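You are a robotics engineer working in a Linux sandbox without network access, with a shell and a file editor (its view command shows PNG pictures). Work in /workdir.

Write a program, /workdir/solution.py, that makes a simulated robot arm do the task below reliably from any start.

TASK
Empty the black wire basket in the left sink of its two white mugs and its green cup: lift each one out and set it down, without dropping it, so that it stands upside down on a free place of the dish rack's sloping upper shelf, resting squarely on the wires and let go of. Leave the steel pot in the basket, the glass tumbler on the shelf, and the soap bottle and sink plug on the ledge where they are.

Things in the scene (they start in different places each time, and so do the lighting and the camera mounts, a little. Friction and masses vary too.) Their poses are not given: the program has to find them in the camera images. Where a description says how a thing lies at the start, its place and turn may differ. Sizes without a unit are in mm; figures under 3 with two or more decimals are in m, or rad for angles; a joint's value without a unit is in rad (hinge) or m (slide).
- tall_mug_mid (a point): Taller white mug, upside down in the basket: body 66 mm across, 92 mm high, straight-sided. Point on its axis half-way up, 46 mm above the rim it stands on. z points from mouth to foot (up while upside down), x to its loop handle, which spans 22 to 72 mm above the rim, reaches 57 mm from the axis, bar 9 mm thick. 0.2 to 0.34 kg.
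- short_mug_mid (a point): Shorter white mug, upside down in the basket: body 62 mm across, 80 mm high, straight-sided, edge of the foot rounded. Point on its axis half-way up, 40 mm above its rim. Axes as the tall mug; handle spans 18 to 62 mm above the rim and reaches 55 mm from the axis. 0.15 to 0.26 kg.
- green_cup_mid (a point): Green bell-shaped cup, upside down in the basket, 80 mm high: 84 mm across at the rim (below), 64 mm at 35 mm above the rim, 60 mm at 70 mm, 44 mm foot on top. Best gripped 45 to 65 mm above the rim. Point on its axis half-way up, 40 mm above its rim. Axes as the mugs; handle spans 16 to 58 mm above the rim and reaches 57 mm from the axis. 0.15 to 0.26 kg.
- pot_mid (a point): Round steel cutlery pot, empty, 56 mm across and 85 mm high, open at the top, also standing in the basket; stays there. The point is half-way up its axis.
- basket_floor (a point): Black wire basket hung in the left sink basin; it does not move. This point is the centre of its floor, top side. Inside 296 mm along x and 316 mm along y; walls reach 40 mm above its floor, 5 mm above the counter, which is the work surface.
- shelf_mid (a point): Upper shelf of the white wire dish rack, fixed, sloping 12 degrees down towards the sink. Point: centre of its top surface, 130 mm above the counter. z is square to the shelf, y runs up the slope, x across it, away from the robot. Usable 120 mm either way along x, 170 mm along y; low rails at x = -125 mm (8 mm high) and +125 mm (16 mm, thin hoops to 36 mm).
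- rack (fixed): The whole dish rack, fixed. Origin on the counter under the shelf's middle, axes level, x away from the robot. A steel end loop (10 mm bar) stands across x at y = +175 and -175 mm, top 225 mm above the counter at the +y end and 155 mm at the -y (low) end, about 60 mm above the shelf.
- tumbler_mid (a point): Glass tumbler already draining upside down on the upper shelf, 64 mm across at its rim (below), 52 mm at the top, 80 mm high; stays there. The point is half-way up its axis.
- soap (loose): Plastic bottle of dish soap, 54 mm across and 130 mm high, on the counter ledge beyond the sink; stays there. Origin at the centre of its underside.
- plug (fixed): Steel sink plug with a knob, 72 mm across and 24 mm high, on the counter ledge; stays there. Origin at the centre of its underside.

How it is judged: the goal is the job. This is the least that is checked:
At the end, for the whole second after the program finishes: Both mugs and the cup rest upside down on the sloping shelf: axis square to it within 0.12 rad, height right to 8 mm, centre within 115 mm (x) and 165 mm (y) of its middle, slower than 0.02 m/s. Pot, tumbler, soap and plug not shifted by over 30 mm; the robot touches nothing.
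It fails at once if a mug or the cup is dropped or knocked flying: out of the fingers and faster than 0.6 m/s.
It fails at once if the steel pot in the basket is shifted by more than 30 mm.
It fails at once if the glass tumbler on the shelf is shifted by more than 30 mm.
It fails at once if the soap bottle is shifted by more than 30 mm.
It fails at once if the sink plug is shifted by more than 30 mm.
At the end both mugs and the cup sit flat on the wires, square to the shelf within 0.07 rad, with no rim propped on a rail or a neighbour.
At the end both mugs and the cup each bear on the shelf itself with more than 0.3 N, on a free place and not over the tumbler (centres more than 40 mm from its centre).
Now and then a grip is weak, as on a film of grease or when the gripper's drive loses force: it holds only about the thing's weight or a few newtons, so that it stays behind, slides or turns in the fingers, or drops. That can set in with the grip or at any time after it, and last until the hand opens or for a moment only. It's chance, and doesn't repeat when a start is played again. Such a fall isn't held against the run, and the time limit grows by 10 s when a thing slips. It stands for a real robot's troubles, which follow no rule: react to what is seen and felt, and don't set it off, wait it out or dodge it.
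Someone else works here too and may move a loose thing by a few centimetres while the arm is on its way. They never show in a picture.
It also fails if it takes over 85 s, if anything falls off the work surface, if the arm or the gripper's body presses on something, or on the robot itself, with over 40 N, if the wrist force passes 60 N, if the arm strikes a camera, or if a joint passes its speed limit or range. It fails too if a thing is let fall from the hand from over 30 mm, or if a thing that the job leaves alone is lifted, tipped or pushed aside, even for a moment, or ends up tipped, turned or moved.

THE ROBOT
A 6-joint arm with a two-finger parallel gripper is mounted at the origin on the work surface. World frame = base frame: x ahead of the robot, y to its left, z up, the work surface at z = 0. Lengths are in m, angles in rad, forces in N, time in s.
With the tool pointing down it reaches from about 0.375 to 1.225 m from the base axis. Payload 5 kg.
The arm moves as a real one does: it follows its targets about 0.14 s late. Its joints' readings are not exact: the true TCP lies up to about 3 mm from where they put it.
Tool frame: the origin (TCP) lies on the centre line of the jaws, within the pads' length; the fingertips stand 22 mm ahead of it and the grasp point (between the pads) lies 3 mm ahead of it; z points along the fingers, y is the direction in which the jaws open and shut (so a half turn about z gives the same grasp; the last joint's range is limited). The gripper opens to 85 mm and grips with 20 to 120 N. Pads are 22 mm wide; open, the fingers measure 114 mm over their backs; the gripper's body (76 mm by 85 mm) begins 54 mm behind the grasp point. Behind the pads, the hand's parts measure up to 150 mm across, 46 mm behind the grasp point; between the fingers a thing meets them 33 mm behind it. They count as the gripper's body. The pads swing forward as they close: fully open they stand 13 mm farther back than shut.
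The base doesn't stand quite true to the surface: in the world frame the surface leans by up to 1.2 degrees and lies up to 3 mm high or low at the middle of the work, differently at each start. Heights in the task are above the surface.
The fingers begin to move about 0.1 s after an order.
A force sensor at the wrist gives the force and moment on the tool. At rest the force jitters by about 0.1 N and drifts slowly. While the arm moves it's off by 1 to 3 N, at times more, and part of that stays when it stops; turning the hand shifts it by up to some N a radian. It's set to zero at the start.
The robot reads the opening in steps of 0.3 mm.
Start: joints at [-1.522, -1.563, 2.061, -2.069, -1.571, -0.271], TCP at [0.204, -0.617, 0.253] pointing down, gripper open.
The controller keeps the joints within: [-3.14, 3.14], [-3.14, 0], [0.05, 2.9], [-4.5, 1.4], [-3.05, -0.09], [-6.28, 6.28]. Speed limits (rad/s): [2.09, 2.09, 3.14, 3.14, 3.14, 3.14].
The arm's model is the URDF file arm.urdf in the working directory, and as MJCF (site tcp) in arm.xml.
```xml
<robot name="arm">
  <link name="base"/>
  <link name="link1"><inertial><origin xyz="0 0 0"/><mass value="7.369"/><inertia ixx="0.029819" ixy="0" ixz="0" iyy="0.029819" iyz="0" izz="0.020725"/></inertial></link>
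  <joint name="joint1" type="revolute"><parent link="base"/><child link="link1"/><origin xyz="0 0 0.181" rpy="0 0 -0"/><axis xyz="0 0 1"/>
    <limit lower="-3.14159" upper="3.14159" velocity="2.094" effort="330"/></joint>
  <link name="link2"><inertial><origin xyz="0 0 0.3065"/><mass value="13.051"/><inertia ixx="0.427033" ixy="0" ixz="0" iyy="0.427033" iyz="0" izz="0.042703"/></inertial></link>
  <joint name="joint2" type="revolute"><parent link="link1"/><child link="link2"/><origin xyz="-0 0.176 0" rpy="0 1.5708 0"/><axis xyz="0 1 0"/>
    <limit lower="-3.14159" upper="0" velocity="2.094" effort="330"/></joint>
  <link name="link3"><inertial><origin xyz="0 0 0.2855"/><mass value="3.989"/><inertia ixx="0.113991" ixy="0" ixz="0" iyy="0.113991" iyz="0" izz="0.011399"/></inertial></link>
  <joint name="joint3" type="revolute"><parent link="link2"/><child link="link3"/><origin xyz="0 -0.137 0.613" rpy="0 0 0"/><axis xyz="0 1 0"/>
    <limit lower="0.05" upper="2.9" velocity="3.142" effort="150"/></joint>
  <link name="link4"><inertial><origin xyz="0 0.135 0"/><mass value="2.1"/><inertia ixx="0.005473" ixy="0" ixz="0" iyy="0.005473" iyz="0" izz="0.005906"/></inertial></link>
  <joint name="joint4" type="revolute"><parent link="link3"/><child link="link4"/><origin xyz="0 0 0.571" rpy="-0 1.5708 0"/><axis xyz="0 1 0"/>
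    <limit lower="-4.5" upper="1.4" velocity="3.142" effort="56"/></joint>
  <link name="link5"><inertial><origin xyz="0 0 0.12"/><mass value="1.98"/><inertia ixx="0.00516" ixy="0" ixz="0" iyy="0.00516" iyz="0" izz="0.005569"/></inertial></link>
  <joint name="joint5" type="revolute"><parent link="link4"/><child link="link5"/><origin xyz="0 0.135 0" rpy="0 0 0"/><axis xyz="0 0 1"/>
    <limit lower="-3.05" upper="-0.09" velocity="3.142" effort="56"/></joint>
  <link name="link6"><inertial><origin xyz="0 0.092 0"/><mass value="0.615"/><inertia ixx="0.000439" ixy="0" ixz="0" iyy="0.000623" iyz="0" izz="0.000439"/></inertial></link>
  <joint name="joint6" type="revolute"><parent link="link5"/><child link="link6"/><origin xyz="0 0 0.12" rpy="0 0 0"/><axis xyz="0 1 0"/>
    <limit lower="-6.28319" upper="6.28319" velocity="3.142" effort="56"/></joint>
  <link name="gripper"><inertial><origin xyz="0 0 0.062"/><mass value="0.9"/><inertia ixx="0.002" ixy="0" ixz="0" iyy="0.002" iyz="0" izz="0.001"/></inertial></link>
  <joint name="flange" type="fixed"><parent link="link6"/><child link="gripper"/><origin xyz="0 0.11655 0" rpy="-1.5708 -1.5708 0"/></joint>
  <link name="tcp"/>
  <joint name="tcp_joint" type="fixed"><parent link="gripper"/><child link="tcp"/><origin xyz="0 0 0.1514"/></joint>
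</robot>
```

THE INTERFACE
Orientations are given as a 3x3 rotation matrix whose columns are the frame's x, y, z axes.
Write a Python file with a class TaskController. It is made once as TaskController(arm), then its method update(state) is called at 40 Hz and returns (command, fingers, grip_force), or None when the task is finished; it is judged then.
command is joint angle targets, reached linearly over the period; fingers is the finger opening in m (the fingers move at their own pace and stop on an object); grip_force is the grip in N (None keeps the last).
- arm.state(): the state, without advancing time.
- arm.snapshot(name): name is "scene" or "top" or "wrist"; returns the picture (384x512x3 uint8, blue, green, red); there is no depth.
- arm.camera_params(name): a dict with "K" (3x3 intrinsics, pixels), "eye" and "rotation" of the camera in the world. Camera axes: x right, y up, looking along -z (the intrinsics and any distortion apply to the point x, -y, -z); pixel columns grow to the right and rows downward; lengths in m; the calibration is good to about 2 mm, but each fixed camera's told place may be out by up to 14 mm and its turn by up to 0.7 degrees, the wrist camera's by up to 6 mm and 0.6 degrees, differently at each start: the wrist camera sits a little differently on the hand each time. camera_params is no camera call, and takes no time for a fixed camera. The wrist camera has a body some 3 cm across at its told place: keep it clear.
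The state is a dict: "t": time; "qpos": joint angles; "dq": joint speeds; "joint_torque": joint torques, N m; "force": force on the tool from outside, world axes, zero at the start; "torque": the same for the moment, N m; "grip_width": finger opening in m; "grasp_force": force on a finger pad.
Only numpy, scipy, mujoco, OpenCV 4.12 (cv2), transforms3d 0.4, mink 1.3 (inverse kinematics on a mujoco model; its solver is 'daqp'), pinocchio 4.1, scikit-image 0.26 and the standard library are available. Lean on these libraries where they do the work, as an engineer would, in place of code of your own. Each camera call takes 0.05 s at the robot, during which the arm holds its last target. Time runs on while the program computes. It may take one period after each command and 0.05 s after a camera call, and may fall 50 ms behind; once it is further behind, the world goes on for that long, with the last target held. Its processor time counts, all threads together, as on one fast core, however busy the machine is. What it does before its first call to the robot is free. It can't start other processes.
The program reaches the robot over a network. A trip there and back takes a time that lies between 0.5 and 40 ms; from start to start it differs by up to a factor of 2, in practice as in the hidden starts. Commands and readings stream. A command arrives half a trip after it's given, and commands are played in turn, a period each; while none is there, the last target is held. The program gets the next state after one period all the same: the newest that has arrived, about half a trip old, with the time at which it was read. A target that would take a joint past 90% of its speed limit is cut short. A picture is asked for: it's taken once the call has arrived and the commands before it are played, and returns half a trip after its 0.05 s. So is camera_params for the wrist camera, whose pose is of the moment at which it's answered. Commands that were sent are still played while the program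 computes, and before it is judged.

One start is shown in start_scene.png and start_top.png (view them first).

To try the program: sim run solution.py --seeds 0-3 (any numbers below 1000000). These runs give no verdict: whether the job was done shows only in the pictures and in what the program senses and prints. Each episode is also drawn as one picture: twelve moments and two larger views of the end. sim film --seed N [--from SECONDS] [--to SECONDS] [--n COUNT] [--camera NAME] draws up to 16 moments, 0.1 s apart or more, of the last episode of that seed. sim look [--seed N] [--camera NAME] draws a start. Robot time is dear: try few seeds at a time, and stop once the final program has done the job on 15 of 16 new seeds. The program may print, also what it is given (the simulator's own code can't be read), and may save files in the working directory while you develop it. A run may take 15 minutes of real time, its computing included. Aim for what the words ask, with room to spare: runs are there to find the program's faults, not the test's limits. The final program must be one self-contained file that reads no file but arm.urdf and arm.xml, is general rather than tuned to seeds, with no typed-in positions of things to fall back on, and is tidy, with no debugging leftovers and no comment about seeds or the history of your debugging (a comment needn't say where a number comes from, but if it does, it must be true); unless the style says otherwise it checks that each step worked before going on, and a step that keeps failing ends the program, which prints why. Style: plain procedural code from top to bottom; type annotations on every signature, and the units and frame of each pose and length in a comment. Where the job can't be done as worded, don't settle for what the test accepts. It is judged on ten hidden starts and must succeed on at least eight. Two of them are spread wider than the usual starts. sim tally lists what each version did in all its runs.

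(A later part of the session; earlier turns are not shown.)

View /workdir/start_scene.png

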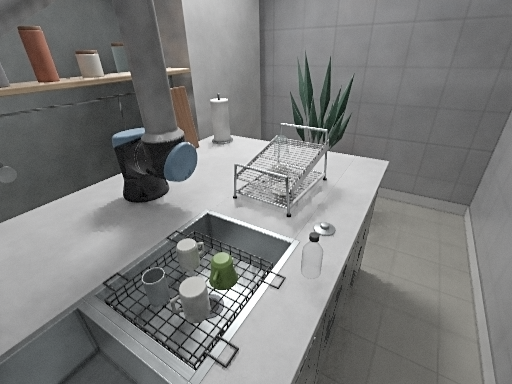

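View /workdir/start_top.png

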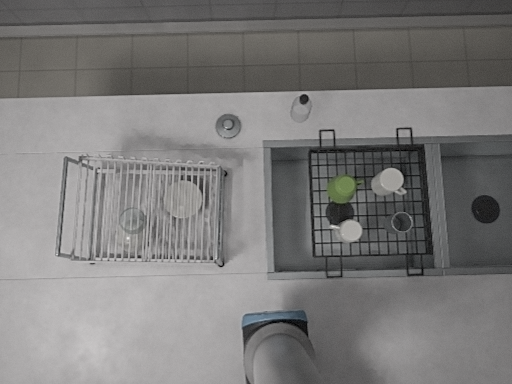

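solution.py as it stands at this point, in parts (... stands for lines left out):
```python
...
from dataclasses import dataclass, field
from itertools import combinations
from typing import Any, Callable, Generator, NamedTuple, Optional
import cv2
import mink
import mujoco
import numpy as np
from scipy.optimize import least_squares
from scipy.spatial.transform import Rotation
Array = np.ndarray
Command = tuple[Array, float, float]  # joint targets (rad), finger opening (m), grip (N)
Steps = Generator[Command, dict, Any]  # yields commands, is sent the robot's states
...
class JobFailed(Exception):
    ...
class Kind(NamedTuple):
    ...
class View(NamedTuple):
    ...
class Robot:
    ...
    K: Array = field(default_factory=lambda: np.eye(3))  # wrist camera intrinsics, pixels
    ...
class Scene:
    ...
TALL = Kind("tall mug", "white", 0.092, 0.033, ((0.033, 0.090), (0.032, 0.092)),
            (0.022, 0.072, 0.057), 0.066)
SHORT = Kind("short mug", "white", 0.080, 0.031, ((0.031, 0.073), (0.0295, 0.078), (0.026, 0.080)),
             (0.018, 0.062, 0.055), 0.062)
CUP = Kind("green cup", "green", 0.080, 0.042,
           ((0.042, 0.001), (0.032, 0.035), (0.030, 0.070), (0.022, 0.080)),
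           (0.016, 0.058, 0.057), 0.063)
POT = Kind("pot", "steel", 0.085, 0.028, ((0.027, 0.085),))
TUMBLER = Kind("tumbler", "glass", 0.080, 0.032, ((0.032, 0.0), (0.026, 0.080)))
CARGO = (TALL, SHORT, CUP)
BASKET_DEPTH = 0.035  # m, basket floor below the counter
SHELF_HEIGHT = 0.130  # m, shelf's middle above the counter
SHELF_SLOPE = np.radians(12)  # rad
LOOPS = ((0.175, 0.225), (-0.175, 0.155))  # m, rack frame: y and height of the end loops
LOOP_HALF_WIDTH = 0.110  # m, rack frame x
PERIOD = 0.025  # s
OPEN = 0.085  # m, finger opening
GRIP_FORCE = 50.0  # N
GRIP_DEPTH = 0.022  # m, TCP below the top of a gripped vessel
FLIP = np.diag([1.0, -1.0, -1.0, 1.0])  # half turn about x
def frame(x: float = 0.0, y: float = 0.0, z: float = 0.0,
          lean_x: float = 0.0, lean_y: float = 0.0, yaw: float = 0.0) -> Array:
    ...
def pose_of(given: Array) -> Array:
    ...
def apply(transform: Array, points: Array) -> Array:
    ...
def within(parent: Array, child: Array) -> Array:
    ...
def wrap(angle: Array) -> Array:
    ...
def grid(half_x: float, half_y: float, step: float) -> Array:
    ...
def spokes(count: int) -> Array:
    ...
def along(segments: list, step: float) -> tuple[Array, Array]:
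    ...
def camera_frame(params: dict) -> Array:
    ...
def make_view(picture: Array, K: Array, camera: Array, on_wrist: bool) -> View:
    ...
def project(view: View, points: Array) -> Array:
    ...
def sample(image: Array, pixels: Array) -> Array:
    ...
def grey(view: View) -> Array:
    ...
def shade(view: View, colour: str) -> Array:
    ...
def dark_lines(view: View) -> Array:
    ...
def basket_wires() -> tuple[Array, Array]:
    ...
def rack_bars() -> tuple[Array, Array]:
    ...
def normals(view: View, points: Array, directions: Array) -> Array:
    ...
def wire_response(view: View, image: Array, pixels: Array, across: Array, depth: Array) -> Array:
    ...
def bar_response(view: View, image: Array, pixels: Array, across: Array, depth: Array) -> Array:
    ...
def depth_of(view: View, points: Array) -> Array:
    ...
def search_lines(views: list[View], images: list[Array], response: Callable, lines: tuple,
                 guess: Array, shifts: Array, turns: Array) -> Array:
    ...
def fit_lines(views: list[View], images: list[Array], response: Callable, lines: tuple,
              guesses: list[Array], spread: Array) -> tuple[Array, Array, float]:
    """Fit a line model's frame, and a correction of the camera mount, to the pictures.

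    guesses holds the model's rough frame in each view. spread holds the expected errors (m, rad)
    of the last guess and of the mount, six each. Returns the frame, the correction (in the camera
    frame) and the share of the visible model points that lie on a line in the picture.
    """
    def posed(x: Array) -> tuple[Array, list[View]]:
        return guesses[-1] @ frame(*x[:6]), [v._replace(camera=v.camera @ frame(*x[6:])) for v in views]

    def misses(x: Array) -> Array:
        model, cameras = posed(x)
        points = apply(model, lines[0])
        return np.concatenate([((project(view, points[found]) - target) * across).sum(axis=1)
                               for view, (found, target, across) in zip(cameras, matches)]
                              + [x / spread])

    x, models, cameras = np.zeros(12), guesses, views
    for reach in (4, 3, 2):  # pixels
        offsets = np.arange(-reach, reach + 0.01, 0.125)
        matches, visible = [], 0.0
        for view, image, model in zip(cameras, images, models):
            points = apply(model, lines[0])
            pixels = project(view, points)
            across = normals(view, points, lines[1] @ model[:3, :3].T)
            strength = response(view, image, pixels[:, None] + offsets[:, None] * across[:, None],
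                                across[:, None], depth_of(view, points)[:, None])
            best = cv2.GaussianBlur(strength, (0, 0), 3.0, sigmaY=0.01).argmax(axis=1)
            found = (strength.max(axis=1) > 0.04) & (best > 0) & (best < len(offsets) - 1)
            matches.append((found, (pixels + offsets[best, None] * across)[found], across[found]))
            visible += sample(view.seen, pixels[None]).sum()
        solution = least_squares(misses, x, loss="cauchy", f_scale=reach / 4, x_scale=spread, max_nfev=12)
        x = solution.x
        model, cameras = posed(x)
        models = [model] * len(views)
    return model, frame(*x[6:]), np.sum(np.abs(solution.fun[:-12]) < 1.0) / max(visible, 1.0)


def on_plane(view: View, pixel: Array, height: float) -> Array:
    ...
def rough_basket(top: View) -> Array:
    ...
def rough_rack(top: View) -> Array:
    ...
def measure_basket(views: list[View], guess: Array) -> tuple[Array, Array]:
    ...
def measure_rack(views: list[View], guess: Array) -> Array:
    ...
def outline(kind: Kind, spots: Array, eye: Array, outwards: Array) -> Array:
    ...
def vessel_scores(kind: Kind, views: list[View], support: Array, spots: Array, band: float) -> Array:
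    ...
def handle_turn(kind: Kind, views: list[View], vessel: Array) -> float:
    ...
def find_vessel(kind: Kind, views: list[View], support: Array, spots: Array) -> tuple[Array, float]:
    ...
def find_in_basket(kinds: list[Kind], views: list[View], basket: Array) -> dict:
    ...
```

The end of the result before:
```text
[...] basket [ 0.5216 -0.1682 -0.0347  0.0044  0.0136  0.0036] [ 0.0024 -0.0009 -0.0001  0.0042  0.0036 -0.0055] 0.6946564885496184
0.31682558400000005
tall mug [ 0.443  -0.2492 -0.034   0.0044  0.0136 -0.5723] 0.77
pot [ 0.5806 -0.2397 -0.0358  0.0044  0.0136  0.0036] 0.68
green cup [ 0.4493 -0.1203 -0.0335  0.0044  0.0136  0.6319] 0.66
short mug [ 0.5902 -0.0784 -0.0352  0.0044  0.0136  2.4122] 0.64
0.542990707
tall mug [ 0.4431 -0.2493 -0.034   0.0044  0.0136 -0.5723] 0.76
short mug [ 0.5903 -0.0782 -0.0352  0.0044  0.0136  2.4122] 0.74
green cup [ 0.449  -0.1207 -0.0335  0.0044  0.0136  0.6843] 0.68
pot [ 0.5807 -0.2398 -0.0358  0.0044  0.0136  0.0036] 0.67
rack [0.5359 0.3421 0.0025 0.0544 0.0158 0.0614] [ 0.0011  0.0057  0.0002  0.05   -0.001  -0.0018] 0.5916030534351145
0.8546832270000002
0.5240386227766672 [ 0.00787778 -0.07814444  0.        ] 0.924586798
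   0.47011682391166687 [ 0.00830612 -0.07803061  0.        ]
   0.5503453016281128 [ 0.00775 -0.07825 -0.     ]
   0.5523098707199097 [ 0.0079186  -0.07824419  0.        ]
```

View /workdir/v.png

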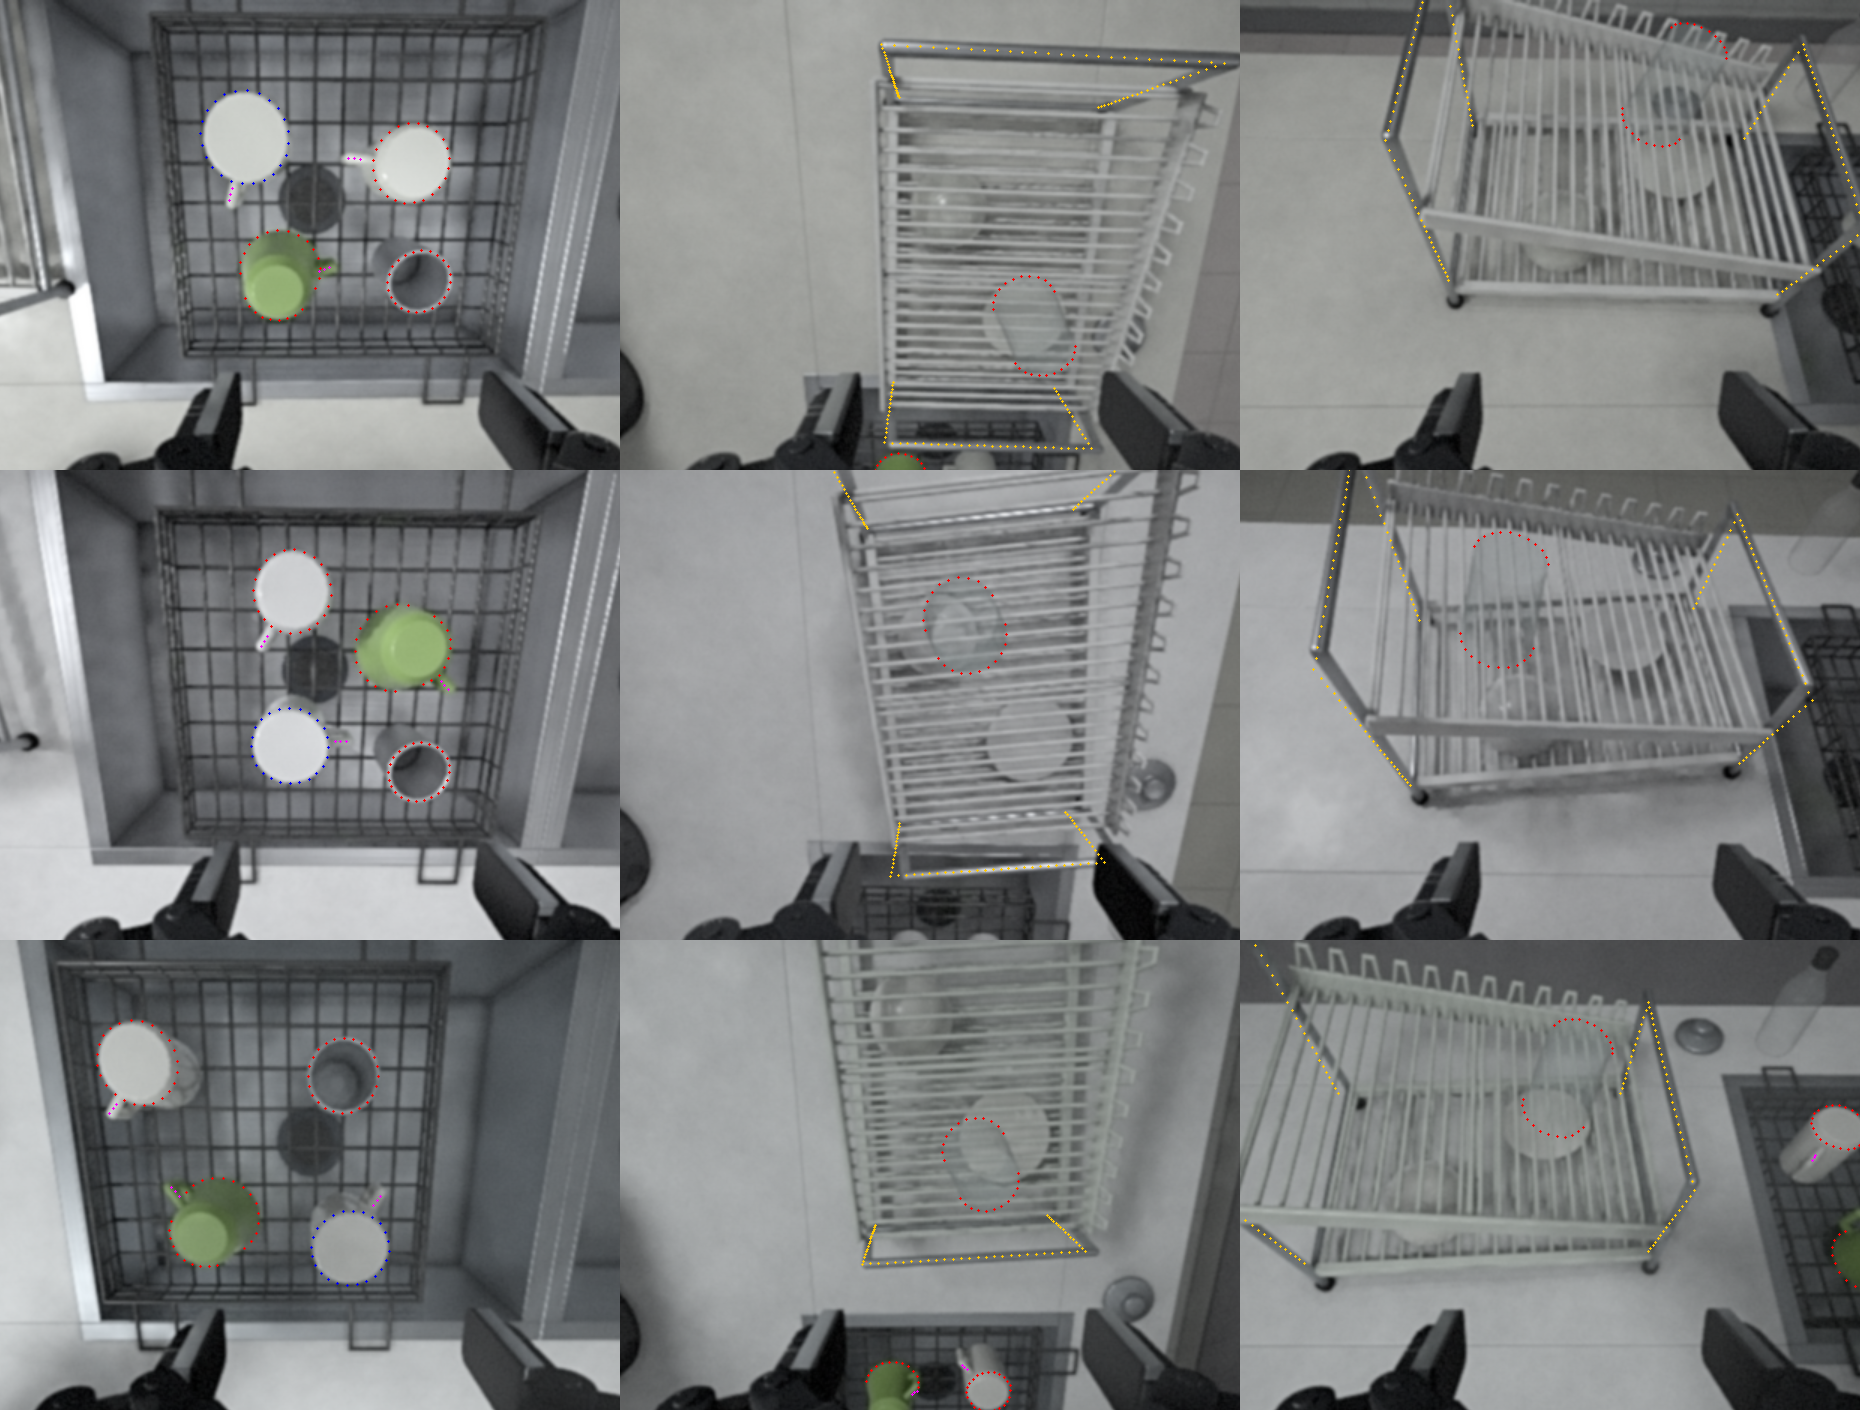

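```bash
cd /workdir; python - <<'E'
s=open('solution.py').read()
s=s.replace('''        return np.concatenate([((project(view, points[found]) - target) * across).sum(axis=1)
                               for view, (found, target, across) in zip(cameras, matches)]
                              + [x / spread])
''','''        miss = np.concatenate([((project(view, points[found]) - target) * across).sum(axis=1)
                               for view, (found, target, across) in zip(cameras, matches)])
        return np.r_[miss / (1 + (4 * miss / reach) ** 2) ** 0.4, x / spread]
''').replace('loss="cauchy", f_scale=reach / 4, ','').replace('solution.fun[:-12]) < 1.0','solution.fun[:-12]) < 0.5')
s+='''

# ---------------------------------------------------------------- moving the arm

def hand_frame(robot: Robot) -> Array:
    """Hand frame according to the latest joint readings."""
    robot.kinematics.update(robot.state["qpos"])
    return robot.kinematics.get_transform_frame_to_world("tcp", "site").as_matrix() @ FLIP


def step(robot: Robot, pose: Optional[Array] = None) -> Steps:
    """Command the hand pose (m, rad, world) for one period; without one, hold the last."""
    if pose is not None:
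        task = mink.FrameTask("tcp", "site", position_cost=1.0, orientation_cost=0.5)
        task.set_target(mink.SE3.from_matrix(frame(*pose) @ FLIP))
        robot.kinematics.update(robot.joints)
        for _ in range(2):
            robot.kinematics.integrate_inplace(mink.solve_ik(robot.kinematics, [task], 1.0, "daqp", 1e-8), 1.0)
        robot.goal, robot.joints = pose, robot.kinematics.q
    robot.state = yield robot.joints, robot.opening, GRIP_FORCE


def wait(robot: Robot, duration: float) -> Steps:
    """Hold still for the duration (s)."""
    for _ in range(round(duration / PERIOD)):
        yield from step(robot)


def settle(robot: Robot) -> Steps:
    """Wait until the arm has caught up with its target."""
    for _ in range(40):
        yield from step(robot)
        if (np.abs(robot.state["qpos"] - robot.joints).max() < 0.003
                and np.abs(robot.state["dq"]).max() < 0.01):
            return


def next_pose(previous: Array, hand: Array) -> Array:
    """Pose (m, rad) of a hand frame, its yaw the nearest that the last joint allows."""
    pose = pose_of(hand)
    pose[5] = previous[5] + wrap(pose[5] - previous[5])
    if abs(pose[5]) > 5.0:
        pose[5] = wrap(pose[5])
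    return pose


def move(robot: Robot, hands: list[Array], laden: bool = False,
         stop: Optional[Callable[[], bool]] = None) -> Steps:
    """Pass smoothly through the hand frames. Returns False if stop() cut the move short."""
    speed, acceleration = (0.5, 1.2) if laden else (0.7, 2.2)  # m/s, m/s^2
    origin = previous = robot.goal
    legs, end, last = [], 0.0, 0.0
    for hand in hands:
        pose = next_pose(previous, hand)
        change = pose - previous
        distance = np.linalg.norm(change[:3])
        swing = np.arctan2(pose[1], pose[0]) - np.arctan2(previous[1], previous[0])
        turn = max(abs(change[5] - swing), 1.6 * abs(swing), 2 * np.linalg.norm(change[3:5]))
        duration = max(0.25, 1.9 * distance / speed, np.sqrt(5.8 * distance / acceleration),
                       1.9 * turn / 2.4, np.sqrt(5.8 * turn / 8.0))
        start = end - 0.4 * min(last, duration)
        legs.append((start, duration, change))
        previous, end, last = pose, start + duration, duration
    for t in np.arange(PERIOD, end + PERIOD, PERIOD):
        pose = origin.copy()
        for start, duration, change in legs:
            s = np.clip((t - start) / duration, 0, 1)
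            pose += change * s ** 3 * (10 - 15 * s + 6 * s * s)
        yield from step(robot, pose)
        if stop and stop():
            yield from settle(robot)
            return False
    yield from settle(robot)
    return True


def feel_down(robot: Robot, travel: float, speed: float, limit: float) -> Steps:
    """Advance along the fingers by travel (m) at speed (m/s). True if the limit (N) stopped it."""
    origin, up = robot.goal, frame(*robot.goal)[:3, 2]
    rest = robot.state["force"] @ up
    for t in np.arange(PERIOD, travel / speed + 0.25, PERIOD):
        yield from step(robot, origin - np.r_[up, 0, 0, 0] * min(speed * t, travel))
        if robot.state["force"] @ up - rest > limit:
            lead = (hand_frame(robot)[:3, 3] - robot.goal[:3]) @ up
            yield from step(robot, robot.goal + np.r_[up, 0, 0, 0] * lead)
            yield from wait(robot, 0.2)
            return True
    return False


def set_fingers(robot: Robot, opening: float) -> Steps:
    """Order the finger opening (m) and wait until the fingers stand still."""
    robot.opening = opening
    yield from wait(robot, 0.2)
    widths = []
    while len(widths) < 5 or (np.ptp(widths[-5:]) > 0.0005 and len(widths) < 60):
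        yield from step(robot)
        widths.append(robot.state["grip_width"])


def snapshot(robot: Robot) -> View:
    """A picture from the wrist camera, with the arm at rest."""
    picture = robot.arm.snapshot("wrist")
    robot.state = robot.arm.state()
    return make_view(picture, robot.K, hand_frame(robot) @ robot.mount, True)


def viewpoint(robot: Robot, target: Array, distance: float, yaw: float,
              lean_x: float = 0.0, lean_y: float = 0.0) -> Array:
    """Hand frame that puts a world point (m) amid the wrist picture's free part, a distance (m) off."""
    sight = np.array([-0.05, 0.0, -1.0])  # hand frame
    return frame(*target, lean_x, lean_y, yaw) @ frame(*(-robot.mount[:3, 3] - distance * sight))


def look(robot: Robot, hands: list[Array]) -> Steps:
    """Move through the hand frames and return the wrist view from the last."""
    yield from move(robot, hands)
    return snapshot(robot)


def raised(hand: Array, height: float) -> Array:
    """The hand frame moved straight up, if need be, to a world height (m)."""
    return frame(z=max(0.0, height - hand[2, 3])) @ hand


# ---------------------------------------------------------------- finding room

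def stands_on(support: Array, vessel: Array) -> bool:
    """Whether the vessel frame belongs to the basket or shelf with this frame."""
    return bool(np.all(np.abs(within(support, vessel)[:3, 3]) < (0.16, 0.18, 0.01)))


def obstacles(scene: Scene, skip: Kind) -> Array:
    """Everything in the hand's way but one vessel, as rows of top point (m, world) and radius (m)."""
    rows = []

    def add(parent: Array, segments: list, radius: float) -> None:
        points = apply(parent, along(segments, 0.015)[0])
        rows.extend(np.c_[points, np.full(len(points), radius)])

    corners = [(x * 0.15, y * 0.16, 0.042) for x, y in ((1, 1), (1, -1), (-1, -1), (-1, 1), (1, 1))]
    add(scene.basket, list(zip(corners, corners[1:])), 0.004)
    add(scene.rack, [[(-0.115, y, height), (0.115, y, height)] for y, height in LOOPS], 0.007)
    add(scene.shelf, [[(x, -0.17, z), (x, 0.17, z)] for x, z in ((-0.125, 0.008), (0.125, 0.036))], 0.004)
    for kind, vessel in scene.things.items():
        if kind != skip:
            rings = ((0.042, 0.025), (0.033, 0.080)) if kind == CUP else ((kind.radius, kind.height),)
            rows.extend(np.r_[apply(vessel, np.array([0, 0, z])), radius] for radius, z in rings)
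            if kind.handle:
                _, top, reach = kind.handle
                add(vessel, [[(0.04, 0, top), (reach - 0.005, 0, top)]], 0.007)
    return np.array(rows)


def hand_points() -> Array:
    """Points (m, hand frame) round the underside of the open hand."""
    levels = ((0.012, 0.043, -0.017), (0.012, 0.057, -0.012), (0.019, 0.064, 0.018),
              (0.019, 0.075, 0.038), (0.038, 0.043, 0.030))
    return np.array([(sx * x, sy * y, z) for x, y, z in levels for sx in (-1, 0, 1) for sy in (-1, 1)])


def clearance(points: Array, hand: Array, others: Array) -> float:
    """Least gap (m) between points (m, hand frame) and obstacles, seen along the fingers."""
    tops = apply(np.linalg.inv(hand), others[:, :3])
    beside = np.linalg.norm(points[:, None, :2] - tops[:, :2], axis=2) - others[:, 3]
    return np.maximum(beside, points[:, None, 2] - tops[:, 2]).min()


def plan_grip(robot: Robot, scene: Scene, kind: Kind) -> tuple[Array, float]:
    """Hand frame, in the vessel frame, that grips clear of the handle; and its clearance (m)."""
    vessel, others, points = scene.things[kind], obstacles(scene, kind), hand_points()
    options = []
    for side in (0.0, np.pi):
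        for skew in np.linspace(-0.7, 0.7, 15):
            grip = frame(z=kind.height - GRIP_DEPTH, yaw=side + skew)
            gap = clearance(points, vessel @ grip, others)
            turn = abs(next_pose(robot.goal, vessel @ grip)[5] - robot.goal[5])
            options.append((min(gap, 0.025) - 0.012 * skew ** 2 - 0.001 * turn, grip, gap))
    return max(options, key=lambda option: option[0])[1:]


def plan_place(robot: Robot, scene: Scene, kind: Kind, grip: Array) -> Array:
    """Vessel frame on the shelf that leaves most room, also for the vessels still to come."""
    standing = [k for k, vessel in scene.things.items() if k != kind and stands_on(scene.shelf, vessel)]
    taken = np.array([within(scene.shelf, scene.things[k])[:3, 3] for k in standing])
    spots = grid(0.063, 0.105, 0.021) + (0, 0.01, 0)
    room = (np.linalg.norm(spots[:, None] - taken, axis=2)
            - [0.015 if k == TUMBLER else 0.0 for k in standing]).min(axis=1)
    apart = np.linalg.norm(spots[:, None] - spots, axis=2)
    layouts = np.array(list(combinations(range(len(spots)), sum(k not in standing for k in CARGO))))
    gaps = np.column_stack([room[layouts]] + [apart[a, b] for a, b in combinations(layouts.T, 2)])
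    layout = spots[layouts[np.exp(-gaps / 0.01).sum(axis=1).argmin()]]
    spot = layout[layout[:, 1].argmax()]  # the top of the slope first: nothing is carried over it later

    bottom, _, reach = kind.handle
    body = np.vstack([kind.radius * spokes(16), [(reach, y, bottom) for y in (-0.005, 0.005)]])
    points = np.vstack([hand_points(), apply(np.linalg.inv(grip), body)])
    others = obstacles(scene, kind)
    others = others[np.linalg.norm(others[:, :3] - apply(scene.shelf, spot), axis=1) < 0.2]
    options = []
    for yaw in np.arange(0, 2 * np.pi, np.pi / 18):
        vessel = scene.shelf @ frame(*spot, yaw=yaw)
        gap = clearance(points, vessel @ grip, others)
        turn = abs(next_pose(robot.goal, vessel @ grip)[5] - robot.goal[5])
        options.append((min(gap, 0.02) - 0.002 * turn, vessel, gap))
    _, vessel, gap = max(options, key=lambda option: option[0])
    print("place", kind.name, spot.round(3), round(gap, 3))
    return vessel


def passing_height(scene: Scene, skip: Kind, start: Array, end: Array) -> float:
    """World height (m) of the tallest obstacle near the way between two frames."""
    others = obstacles(scene, skip)
    way = np.linspace(start[:2, 3], end[:2, 3], 30)
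    near = np.linalg.norm(others[:, None, :2] - way, axis=2).min(axis=1) - others[:, 3] < 0.08
    return others[near, 2].max(initial=0.06)


# ---------------------------------------------------------------- the job

def survey(robot: Robot) -> Steps:
    """Find everything, and calibrate the wrist camera on the basket's wires. Returns the scene."""
    params = robot.arm.camera_params("wrist")
    robot.K, robot.mount = params["K"], within(hand_frame(robot), camera_frame(params))
    params = robot.arm.camera_params("top")
    top = make_view(robot.arm.snapshot("top"), params["K"], camera_frame(params), False)
    basket_guess, rack_guess = rough_basket(top), rough_rack(top)

    views = []
    for distance, yaw, lean_x, lean_y in ((0.43, -1.57, 0.25, 0.0), (0.38, -0.7, 0.0, 0.15), (0.43, 0.2, -0.2, 0.0)):
        views.append((yield from look(robot, [viewpoint(robot, basket_guess[:3, 3], distance, yaw, lean_x, lean_y)])))
    basket, correction = measure_basket(views, basket_guess)
    robot.mount = robot.mount @ correction
    things = find_in_basket([*CARGO, POT], [v._replace(camera=v.camera @ correction) for v in views], basket)
    if len(things) < 4:
        raise JobFailed("not everything that belongs in the basket can be seen there")

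    rack_guess = basket @ frame(yaw=-pose_of(basket)[5]) @ within(basket_guess, rack_guess)
    middle, yaw = apply(rack_guess, np.array([0.0, 0.0, SHELF_HEIGHT])), pose_of(rack_guess)[5]
    views = []
    for lean_x, lean_y in ((0.25, -0.1), (-0.15, 0.15)):
        hand = viewpoint(robot, middle, 0.42, yaw, lean_x, lean_y)
        views.append((yield from look(robot, [raised(frame(*robot.goal), 0.33), hand])))
    rack = measure_rack(views, rack_guess)
    shelf = rack @ frame(z=SHELF_HEIGHT, lean_x=SHELF_SLOPE)
    things[TUMBLER], score = find_vessel(TUMBLER, views, shelf, grid(0.096, 0.144, 0.004))
    print("tumbler", within(shelf, things[TUMBLER])[:3, 3].round(4), round(score, 2))
    if score < 0.2:
        raise JobFailed("the tumbler cannot be seen on the shelf")
    return Scene(basket, rack, shelf, things)


def inspect_basket(robot: Robot, scene: Scene, kinds: list[Kind]) -> Steps:
    """Look where the kinds now stand in the basket; those not seen there leave the scene."""
    here, middle = frame(*robot.goal), scene.basket[:3, 3]
    hand = viewpoint(robot, middle, 0.40, 0.0)
    height = passing_height(scene, POT, here, hand) + 0.06
    views = [(yield from look(robot, [raised(here, height), raised(hand, height)]))]
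    found = find_in_basket(kinds, views, scene.basket)
    changed = [k for k in kinds if k not in found or k not in scene.things
               or np.linalg.norm(found[k][:3, 3] - scene.things[k][:3, 3]) > 0.004]
    if changed:
        views.append((yield from look(robot, [viewpoint(robot, middle, 0.38, 0.0, 0.3)])))
        found = find_in_basket(kinds, views, scene.basket)
    for kind in changed:
        scene.things.pop(kind, None)
        if kind in found:
            scene.things[kind] = found[kind]


def inspect_shelf(robot: Robot, scene: Scene) -> Steps:
    """Look where the things on the shelf now stand."""
    hand = viewpoint(robot, scene.shelf[:3, 3], 0.42, 0.0, 0.1)
    view = yield from look(robot, [raised(frame(*robot.goal), 0.33), hand])
    for kind, vessel in list(scene.things.items()):
        if stands_on(scene.shelf, vessel):
            spots = within(scene.shelf, vessel)[:3, 3] + grid(0.06, 0.06, 0.003)
            seen, score = find_vessel(kind, [view], scene.shelf, spots)
            print("shelf", kind.name, pose_of(within(vessel, seen)).round(3), round(score, 2))


def holding(robot: Robot, kind: Kind) -> bool:
    """Whether the fingers stand as far apart as the vessel is wide."""
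    return abs(robot.state["grip_width"] - kind.width) < 0.008


def pick(robot: Robot, scene: Scene, kind: Kind, grip: Array) -> Steps:
    """Close the hand on the vessel; grip is the hand frame in the vessel frame. True if it holds."""
    vessel, approach = scene.things[kind], GRIP_DEPTH + 0.026  # m
    view = yield from look(robot, [vessel @ grip @ frame(z=approach + 0.05), vessel @ grip @ frame(z=approach)])
    seen, score = find_vessel(kind, [view], vessel, grid(0.03, 0.03, 0.002))
    shift = within(vessel, seen)[:3, 3]
    print("hover", kind.name, shift.round(4), round(score, 2), robot.state["t"])
    if score < 0.25 or np.linalg.norm(shift) > 0.005:
        print(f"the {kind.name} is no longer where it was seen")
        return False
    blocked = yield from feel_down(robot, approach, 0.05, 10.0)
    if not blocked:
        yield from set_fingers(robot, 0.0)
        if holding(robot, kind):
            return True
    print(f"the fingers did not close on the {kind.name}")
    yield from let_go(robot)
    return False


def let_go(robot: Robot) -> Steps:
    """Open the hand and draw it back along the fingers."""
    yield from set_fingers(robot, OPEN)
    yield from move(robot, [frame(*robot.goal) @ frame(z=0.07)])


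def put_on_shelf(robot: Robot, scene: Scene, kind: Kind, grip: Array) -> Steps:
    """Carry the held vessel over and set it down. True if it stayed in the hand until then."""
    place, here = plan_place(robot, scene, kind, grip), frame(*robot.goal)
    margin = 0.04  # m, as far as a vessel can slide in the fingers before it falls
    above = place @ grip @ frame(z=margin)
    height = passing_height(scene, kind, here, above) + margin + grip[2, 3]
    over = above @ frame(z=max(0.0, height - above[2, 3]))
    if not (yield from move(robot, [raised(here, height), over, above], True, lambda: not holding(robot, kind))):
        return False
    snapshot(robot)
    touched = yield from feel_down(robot, margin + 0.02, 0.02, 6.0)
    print("touch", touched, pose_of(within(place @ grip, hand_frame(robot))).round(4), robot.state["t"])
    if not (touched and holding(robot, kind)):
        return False
    scene.things[kind] = place
    yield from let_go(robot)
    return True


def do_job(robot: Robot) -> Steps:
    """Survey the scene, then move the vessels one by one."""
    scene = yield from survey(robot)
    waiting, failures = list(CARGO), 0
    while waiting:
        yield from inspect_basket(robot, scene, [*waiting, POT])
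        grips = {kind: plan_grip(robot, scene, kind) for kind in waiting if kind in scene.things}
        if not grips:
            raise JobFailed(f"the {waiting[0].name} cannot be found")
        kind = max(grips, key=lambda k: grips[k][1])
        grip = grips[kind][0]
        print("grip", kind.name, grips[kind][1], robot.state["t"])
        if (yield from pick(robot, scene, kind, grip)):
            if (yield from put_on_shelf(robot, scene, kind, grip)):
                yield from inspect_shelf(robot, scene)
                waiting.remove(kind)
                continue
            print(f"the {kind.name} slipped from the fingers", robot.state["t"])
            yield from let_go(robot)
        failures += 1
        if failures > 5:
            raise JobFailed(f"the {kind.name} could not be moved after repeated tries")
    print("both mugs and the cup stand on the shelf")


class TaskController:
    """Runs the job one command at a time."""

    def __init__(self, arm: Any) -> None:
        self.arm = arm
        self.kinematics = mink.Configuration(mujoco.MjModel.from_xml_path("arm.xml"))
        self.job: Optional[Steps] = None

    def update(self, state: dict) -> Optional[Command]:
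        try:
            if self.job is None:
                robot = Robot(self.arm, state, self.kinematics, np.zeros(6), np.array(state["qpos"]), OPEN)
                robot.goal = pose_of(hand_frame(robot))
                self.job = do_job(robot)
                return next(self.job)
            return self.job.send(state)
        except StopIteration:
            return None
        except JobFailed as reason:
            print(f"giving up: {reason}")
            return None
'''
open('solution.py','w').write(s)
E
cat > suffix.py <<'E'

import pickle as _p, time as _t
np.set_printoptions(suppress=True,linewidth=170)
_LOG={'views':[],'ticks':[],'top':None}
_mv=make_view
def make_view(picture,K,camera,on_wrist):
    _LOG['views'].append((picture,K,camera,on_wrist,len(_LOG['ticks'])))
    return _mv(picture,K,camera,on_wrist)
_sv=survey
def survey(robot):
    sc=yield from _sv(robot)
    _LOG['scene']=(sc.basket,sc.rack,sc.shelf,{k.name:v for k,v in sc.things.items()},robot.mount)
    return sc
_TC=TaskController
class TaskController(_TC):
    def update(self,st):
        try: c=_TC.update(self,st)
        except Exception:
            import traceback; print(traceback.format_exc()); c=None
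        _LOG['ticks'].append((st,c))
        if c is None:
            n=f'/workdir/d/r_{int(_t.time()*1000)%1000000000}.pkl'; print(n)
            _p.dump(_LOG,open(n,'wb'))
        return c
E
cat > run.sh <<'E'
cat solution.py suffix.py > dev.py; sim run dev.py --seeds $1
E
sh run.sh 0-1
```

```text
seed 0: ran (48.43 s, 0.97 s of it while the program computed)
  peaks (forces smoothed over 0.04 s; joint_speed as a share of its limit): {'wrist_N': 39.75, 'joint_speed': 0.77}
  printed:
    basket [ 0.5263 -0.2432 -0.0317  0.016  -0.0014 -0.0034] [-0.0031 -0.0012 -0.0034  0.0003  0.0081  0.0024] 0.6580924487457023
    tall mug [ 0.5795 -0.1595 -0.0303  0.016  -0.0014  2.7717] 0.82
    pot [ 0.4658 -0.3021 -0.0328  0.016  -0.0014 -0.0034] 0.82
    green cup [ 0.4571 -0.18   -0.0308  0.016  -0.0014 -1.2077] 0.7
    short mug [ 0.5609 -0.2914 -0.0325  0.016  -0.0014  1.4627] 0.67
    rack [ 0.5758  0.1948  0.0103  0.0171 -0.0014 -0.0299] [ 0.0021  0.0009 -0.0001  0.0011  0.0001  0.0001] 0.45955882352941174
    tumbler [ 0.0236 -0.0259  0.    ] 0.51
    tall mug [ 0.5801 -0.1609 -0.0303  0.016  -0.0014  2.7717] 0.85
    short mug [ 0.5611 -0.2924 -0.0325  0.016  -0.0014  1.4627] 0.77
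    pot [ 0.4659 -0.3035 -0.0328  0.016  -0.0014 -0.0034] 0.72
    green cup [ 0.4564 -0.181  -0.0308  0.016  -0.0014 -1.26  ] 0.7
    grip tall mug 0.02606280930429759 9.675
    hover tall mug [ 0.002  0.002 -0.   ] 0.77 11.2917
    place tall mug [-0.063  0.115  0.   ] 0.024
    touch True [ 0.0002 -0.0002 -0.0013 -0.0008 -0.0006  0.0001] 18.4417
    shelf tall mug [-0.025 -0.065  0.     0.     0.     2.321] 0.23
    shelf tumbler [-0. -0. -0. -0. -0. -0.] 0.63
    short mug [ 0.5609 -0.2924 -0.0325  0.016  -0.0014  1.4627] 0.74
    pot [ 0.4656 -0.3037 -0.0328  0.016  -0.0014 -0.0034] 0.73
    green cup [ 0.4566 -0.1813 -0.0308  0.016  -0.0014 -1.26  ] 0.7
    grip green cup 0.024804274819280474 22.6167
    hover green cup [ 0.0009 -0.0011 -0.    ] 0.83 24.2167
    place green cup [0.063 0.115 0.   ] 0.015
    touch True [ 0.0003  0.0002 -0.001   0.0004 -0.001   0.    ] 31.5667
    shelf tall mug [-0.025 -0.066 -0.     0.     0.     2.321] 0.23
    shelf green cup [ 0.002  0.001  0.    -0.     0.    -0.175] 0.72
    shelf tumbler [-0.    -0.001 -0.    -0.    -0.    -0.   ] 0.65
    pot [ 0.4659 -0.3037 -0.0328  0.016  -0.0014 -0.0034] 0.71
    short mug [ 0.5614 -0.2917 -0.0325  0.016  -0.0014  1.4627] 0.63
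    grip short mug 0.010999999999999992 35.8333
    hover short mug [-0.0021 -0.0028  0.    ] 0.63 37.3417
    place short mug [-0.063 -0.095  0.   ] 0.022
    touch True [ 0.0001 -0.0004 -0.0013 -0.0012 -0.0001  0.0002] 44.125
    shelf tall mug [-0.025 -0.066 -0.     0.     0.     2.321] 0.22
    shelf green cup [ 0.002  0.001  0.    -0.     0.    -0.175] 0.73
    shelf short mug [ 0.002  0.002 -0.    -0.    -0.    -0.   ] 0.4
    shelf tumbler [-0. -0. -0. -0. -0. -0.] 0.64
    both mugs and the cup stand on the shelf
    /workdir/d/r_214681948.pkl
seed 1: ran (50.69 s, 0.95 s of it while the program computed)
  peaks (forces smoothed over 0.04 s; joint_speed as a share of its limit): {'wrist_N': 36.78, 'joint_speed': 0.74}
  printed:
    basket [ 0.5209 -0.1683 -0.0323  0.0022  0.0156 -0.0008] [ 0.002  -0.0002 -0.0022  0.0029  0.006  -0.001 ] 0.6296296296296297
    tall mug [ 0.442  -0.2491 -0.0312  0.0022  0.0156 -0.5767] 0.81
    short mug [ 0.5897 -0.0789 -0.0332  0.0022  0.0156  2.4078] 0.75
    pot [ 0.5799 -0.2404 -0.0334  0.0022  0.0156 -0.0008] 0.74
    green cup [ 0.4487 -0.12   -0.0311  0.0022  0.0156  0.6799] 0.68
    rack [0.5417 0.337  0.0043 0.003  0.0163 0.051 ] [-0.0006  0.0001  0.0007  0.0008  0.0007  0.0061] 0.5312282331088926
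    tumbler [ 0.0022 -0.081   0.    ] 0.47
    tall mug [ 0.4414 -0.2501 -0.0312  0.0022  0.0156 -0.5767] 0.81
    short mug [ 0.5899 -0.0802 -0.0332  0.0022  0.0156  2.4078] 0.73
    green cup [ 0.4489 -0.1208 -0.0311  0.0022  0.0156  0.6276] 0.67
    pot [ 0.5799 -0.2415 -0.0334  0.0022  0.0156 -0.0008] 0.65
    grip green cup 0.02893405046965106 10.0833
    hover green cup [-0.0014 -0.0017  0.    ] 0.87 11.4917
    place green cup [0.    0.115 0.   ] 0.019
    touch True [ 0.0003 -0.0002 -0.0007 -0.0007 -0.0009  0.0001] 19.05
    shelf green cup [-0.001  0.001 -0.    -0.    -0.     0.017] 0.61
    shelf tumbler [-0.  0.  0. -0.  0. -0.] 0.47
    tall mug [ 0.4414 -0.2502 -0.0312  0.0022  0.0156 -0.5767] 0.81
    short mug [ 0.59   -0.0807 -0.0332  0.0022  0.0156  2.4078] 0.74
    pot [ 0.5799 -0.2415 -0.0334  0.0022  0.0156 -0.0008] 0.65
    grip short mug 0.02334045539615525 23.5667
    hover short mug [ 0.0002 -0.0001  0.    ] 0.65 25.2167
    place short mug [-0.063  0.031  0.   ] 0.023
    touch True [-0.0002  0.0005 -0.0011  0.0013  0.0004  0.0002] 32.4
    shelf short mug [ 0.002  0.004 -0.     0.     0.    -0.   ] 0.42
    shelf green cup [-0.001  0.001 -0.    -0.    -0.     0.017] 0.6
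    shelf tumbler [-0.     0.001 -0.    -0.     0.    -0.   ] 0.51
    tall mug [ 0.4416 -0.2501 -0.0312  0.0022  0.0156 -0.5767] 0.77
    pot [ 0.5799 -0.2411 -0.0334  0.0022  0.0156 -0.0008] 0.68
    grip tall mug 0.022764775316610624 37.5167
    hover tall mug [-0.0004  0.0009  0.    ] 0.7 38.825
    place tall mug [0.063 0.031 0.   ] 0.017
    touch True [ 0.0002  0.0003 -0.0013  0.0009 -0.0006  0.    ] 46.6833
    shelf tall mug [-0.001 -0.002  0.    -0.    -0.    -2.531] 0.72
    shelf short mug [ 0.002  0.004  0.     0.     0.    -0.   ] 0.42
    shelf green cup [-0.001  0.001 -0.    -0.    -0.     0.017] 0.61
    shelf tumbler [-0.     0.001  0.    -0.     0.    -0.   ] 0.5
    both mugs and the cup stand on the shelf
    /workdir/d/r_214689018.pkl
seed 0 drawn, picture: /workdir/pics/film_7_0.png
seed 1 drawn, picture: /workdir/pics/film_7_1.png
2 run
```

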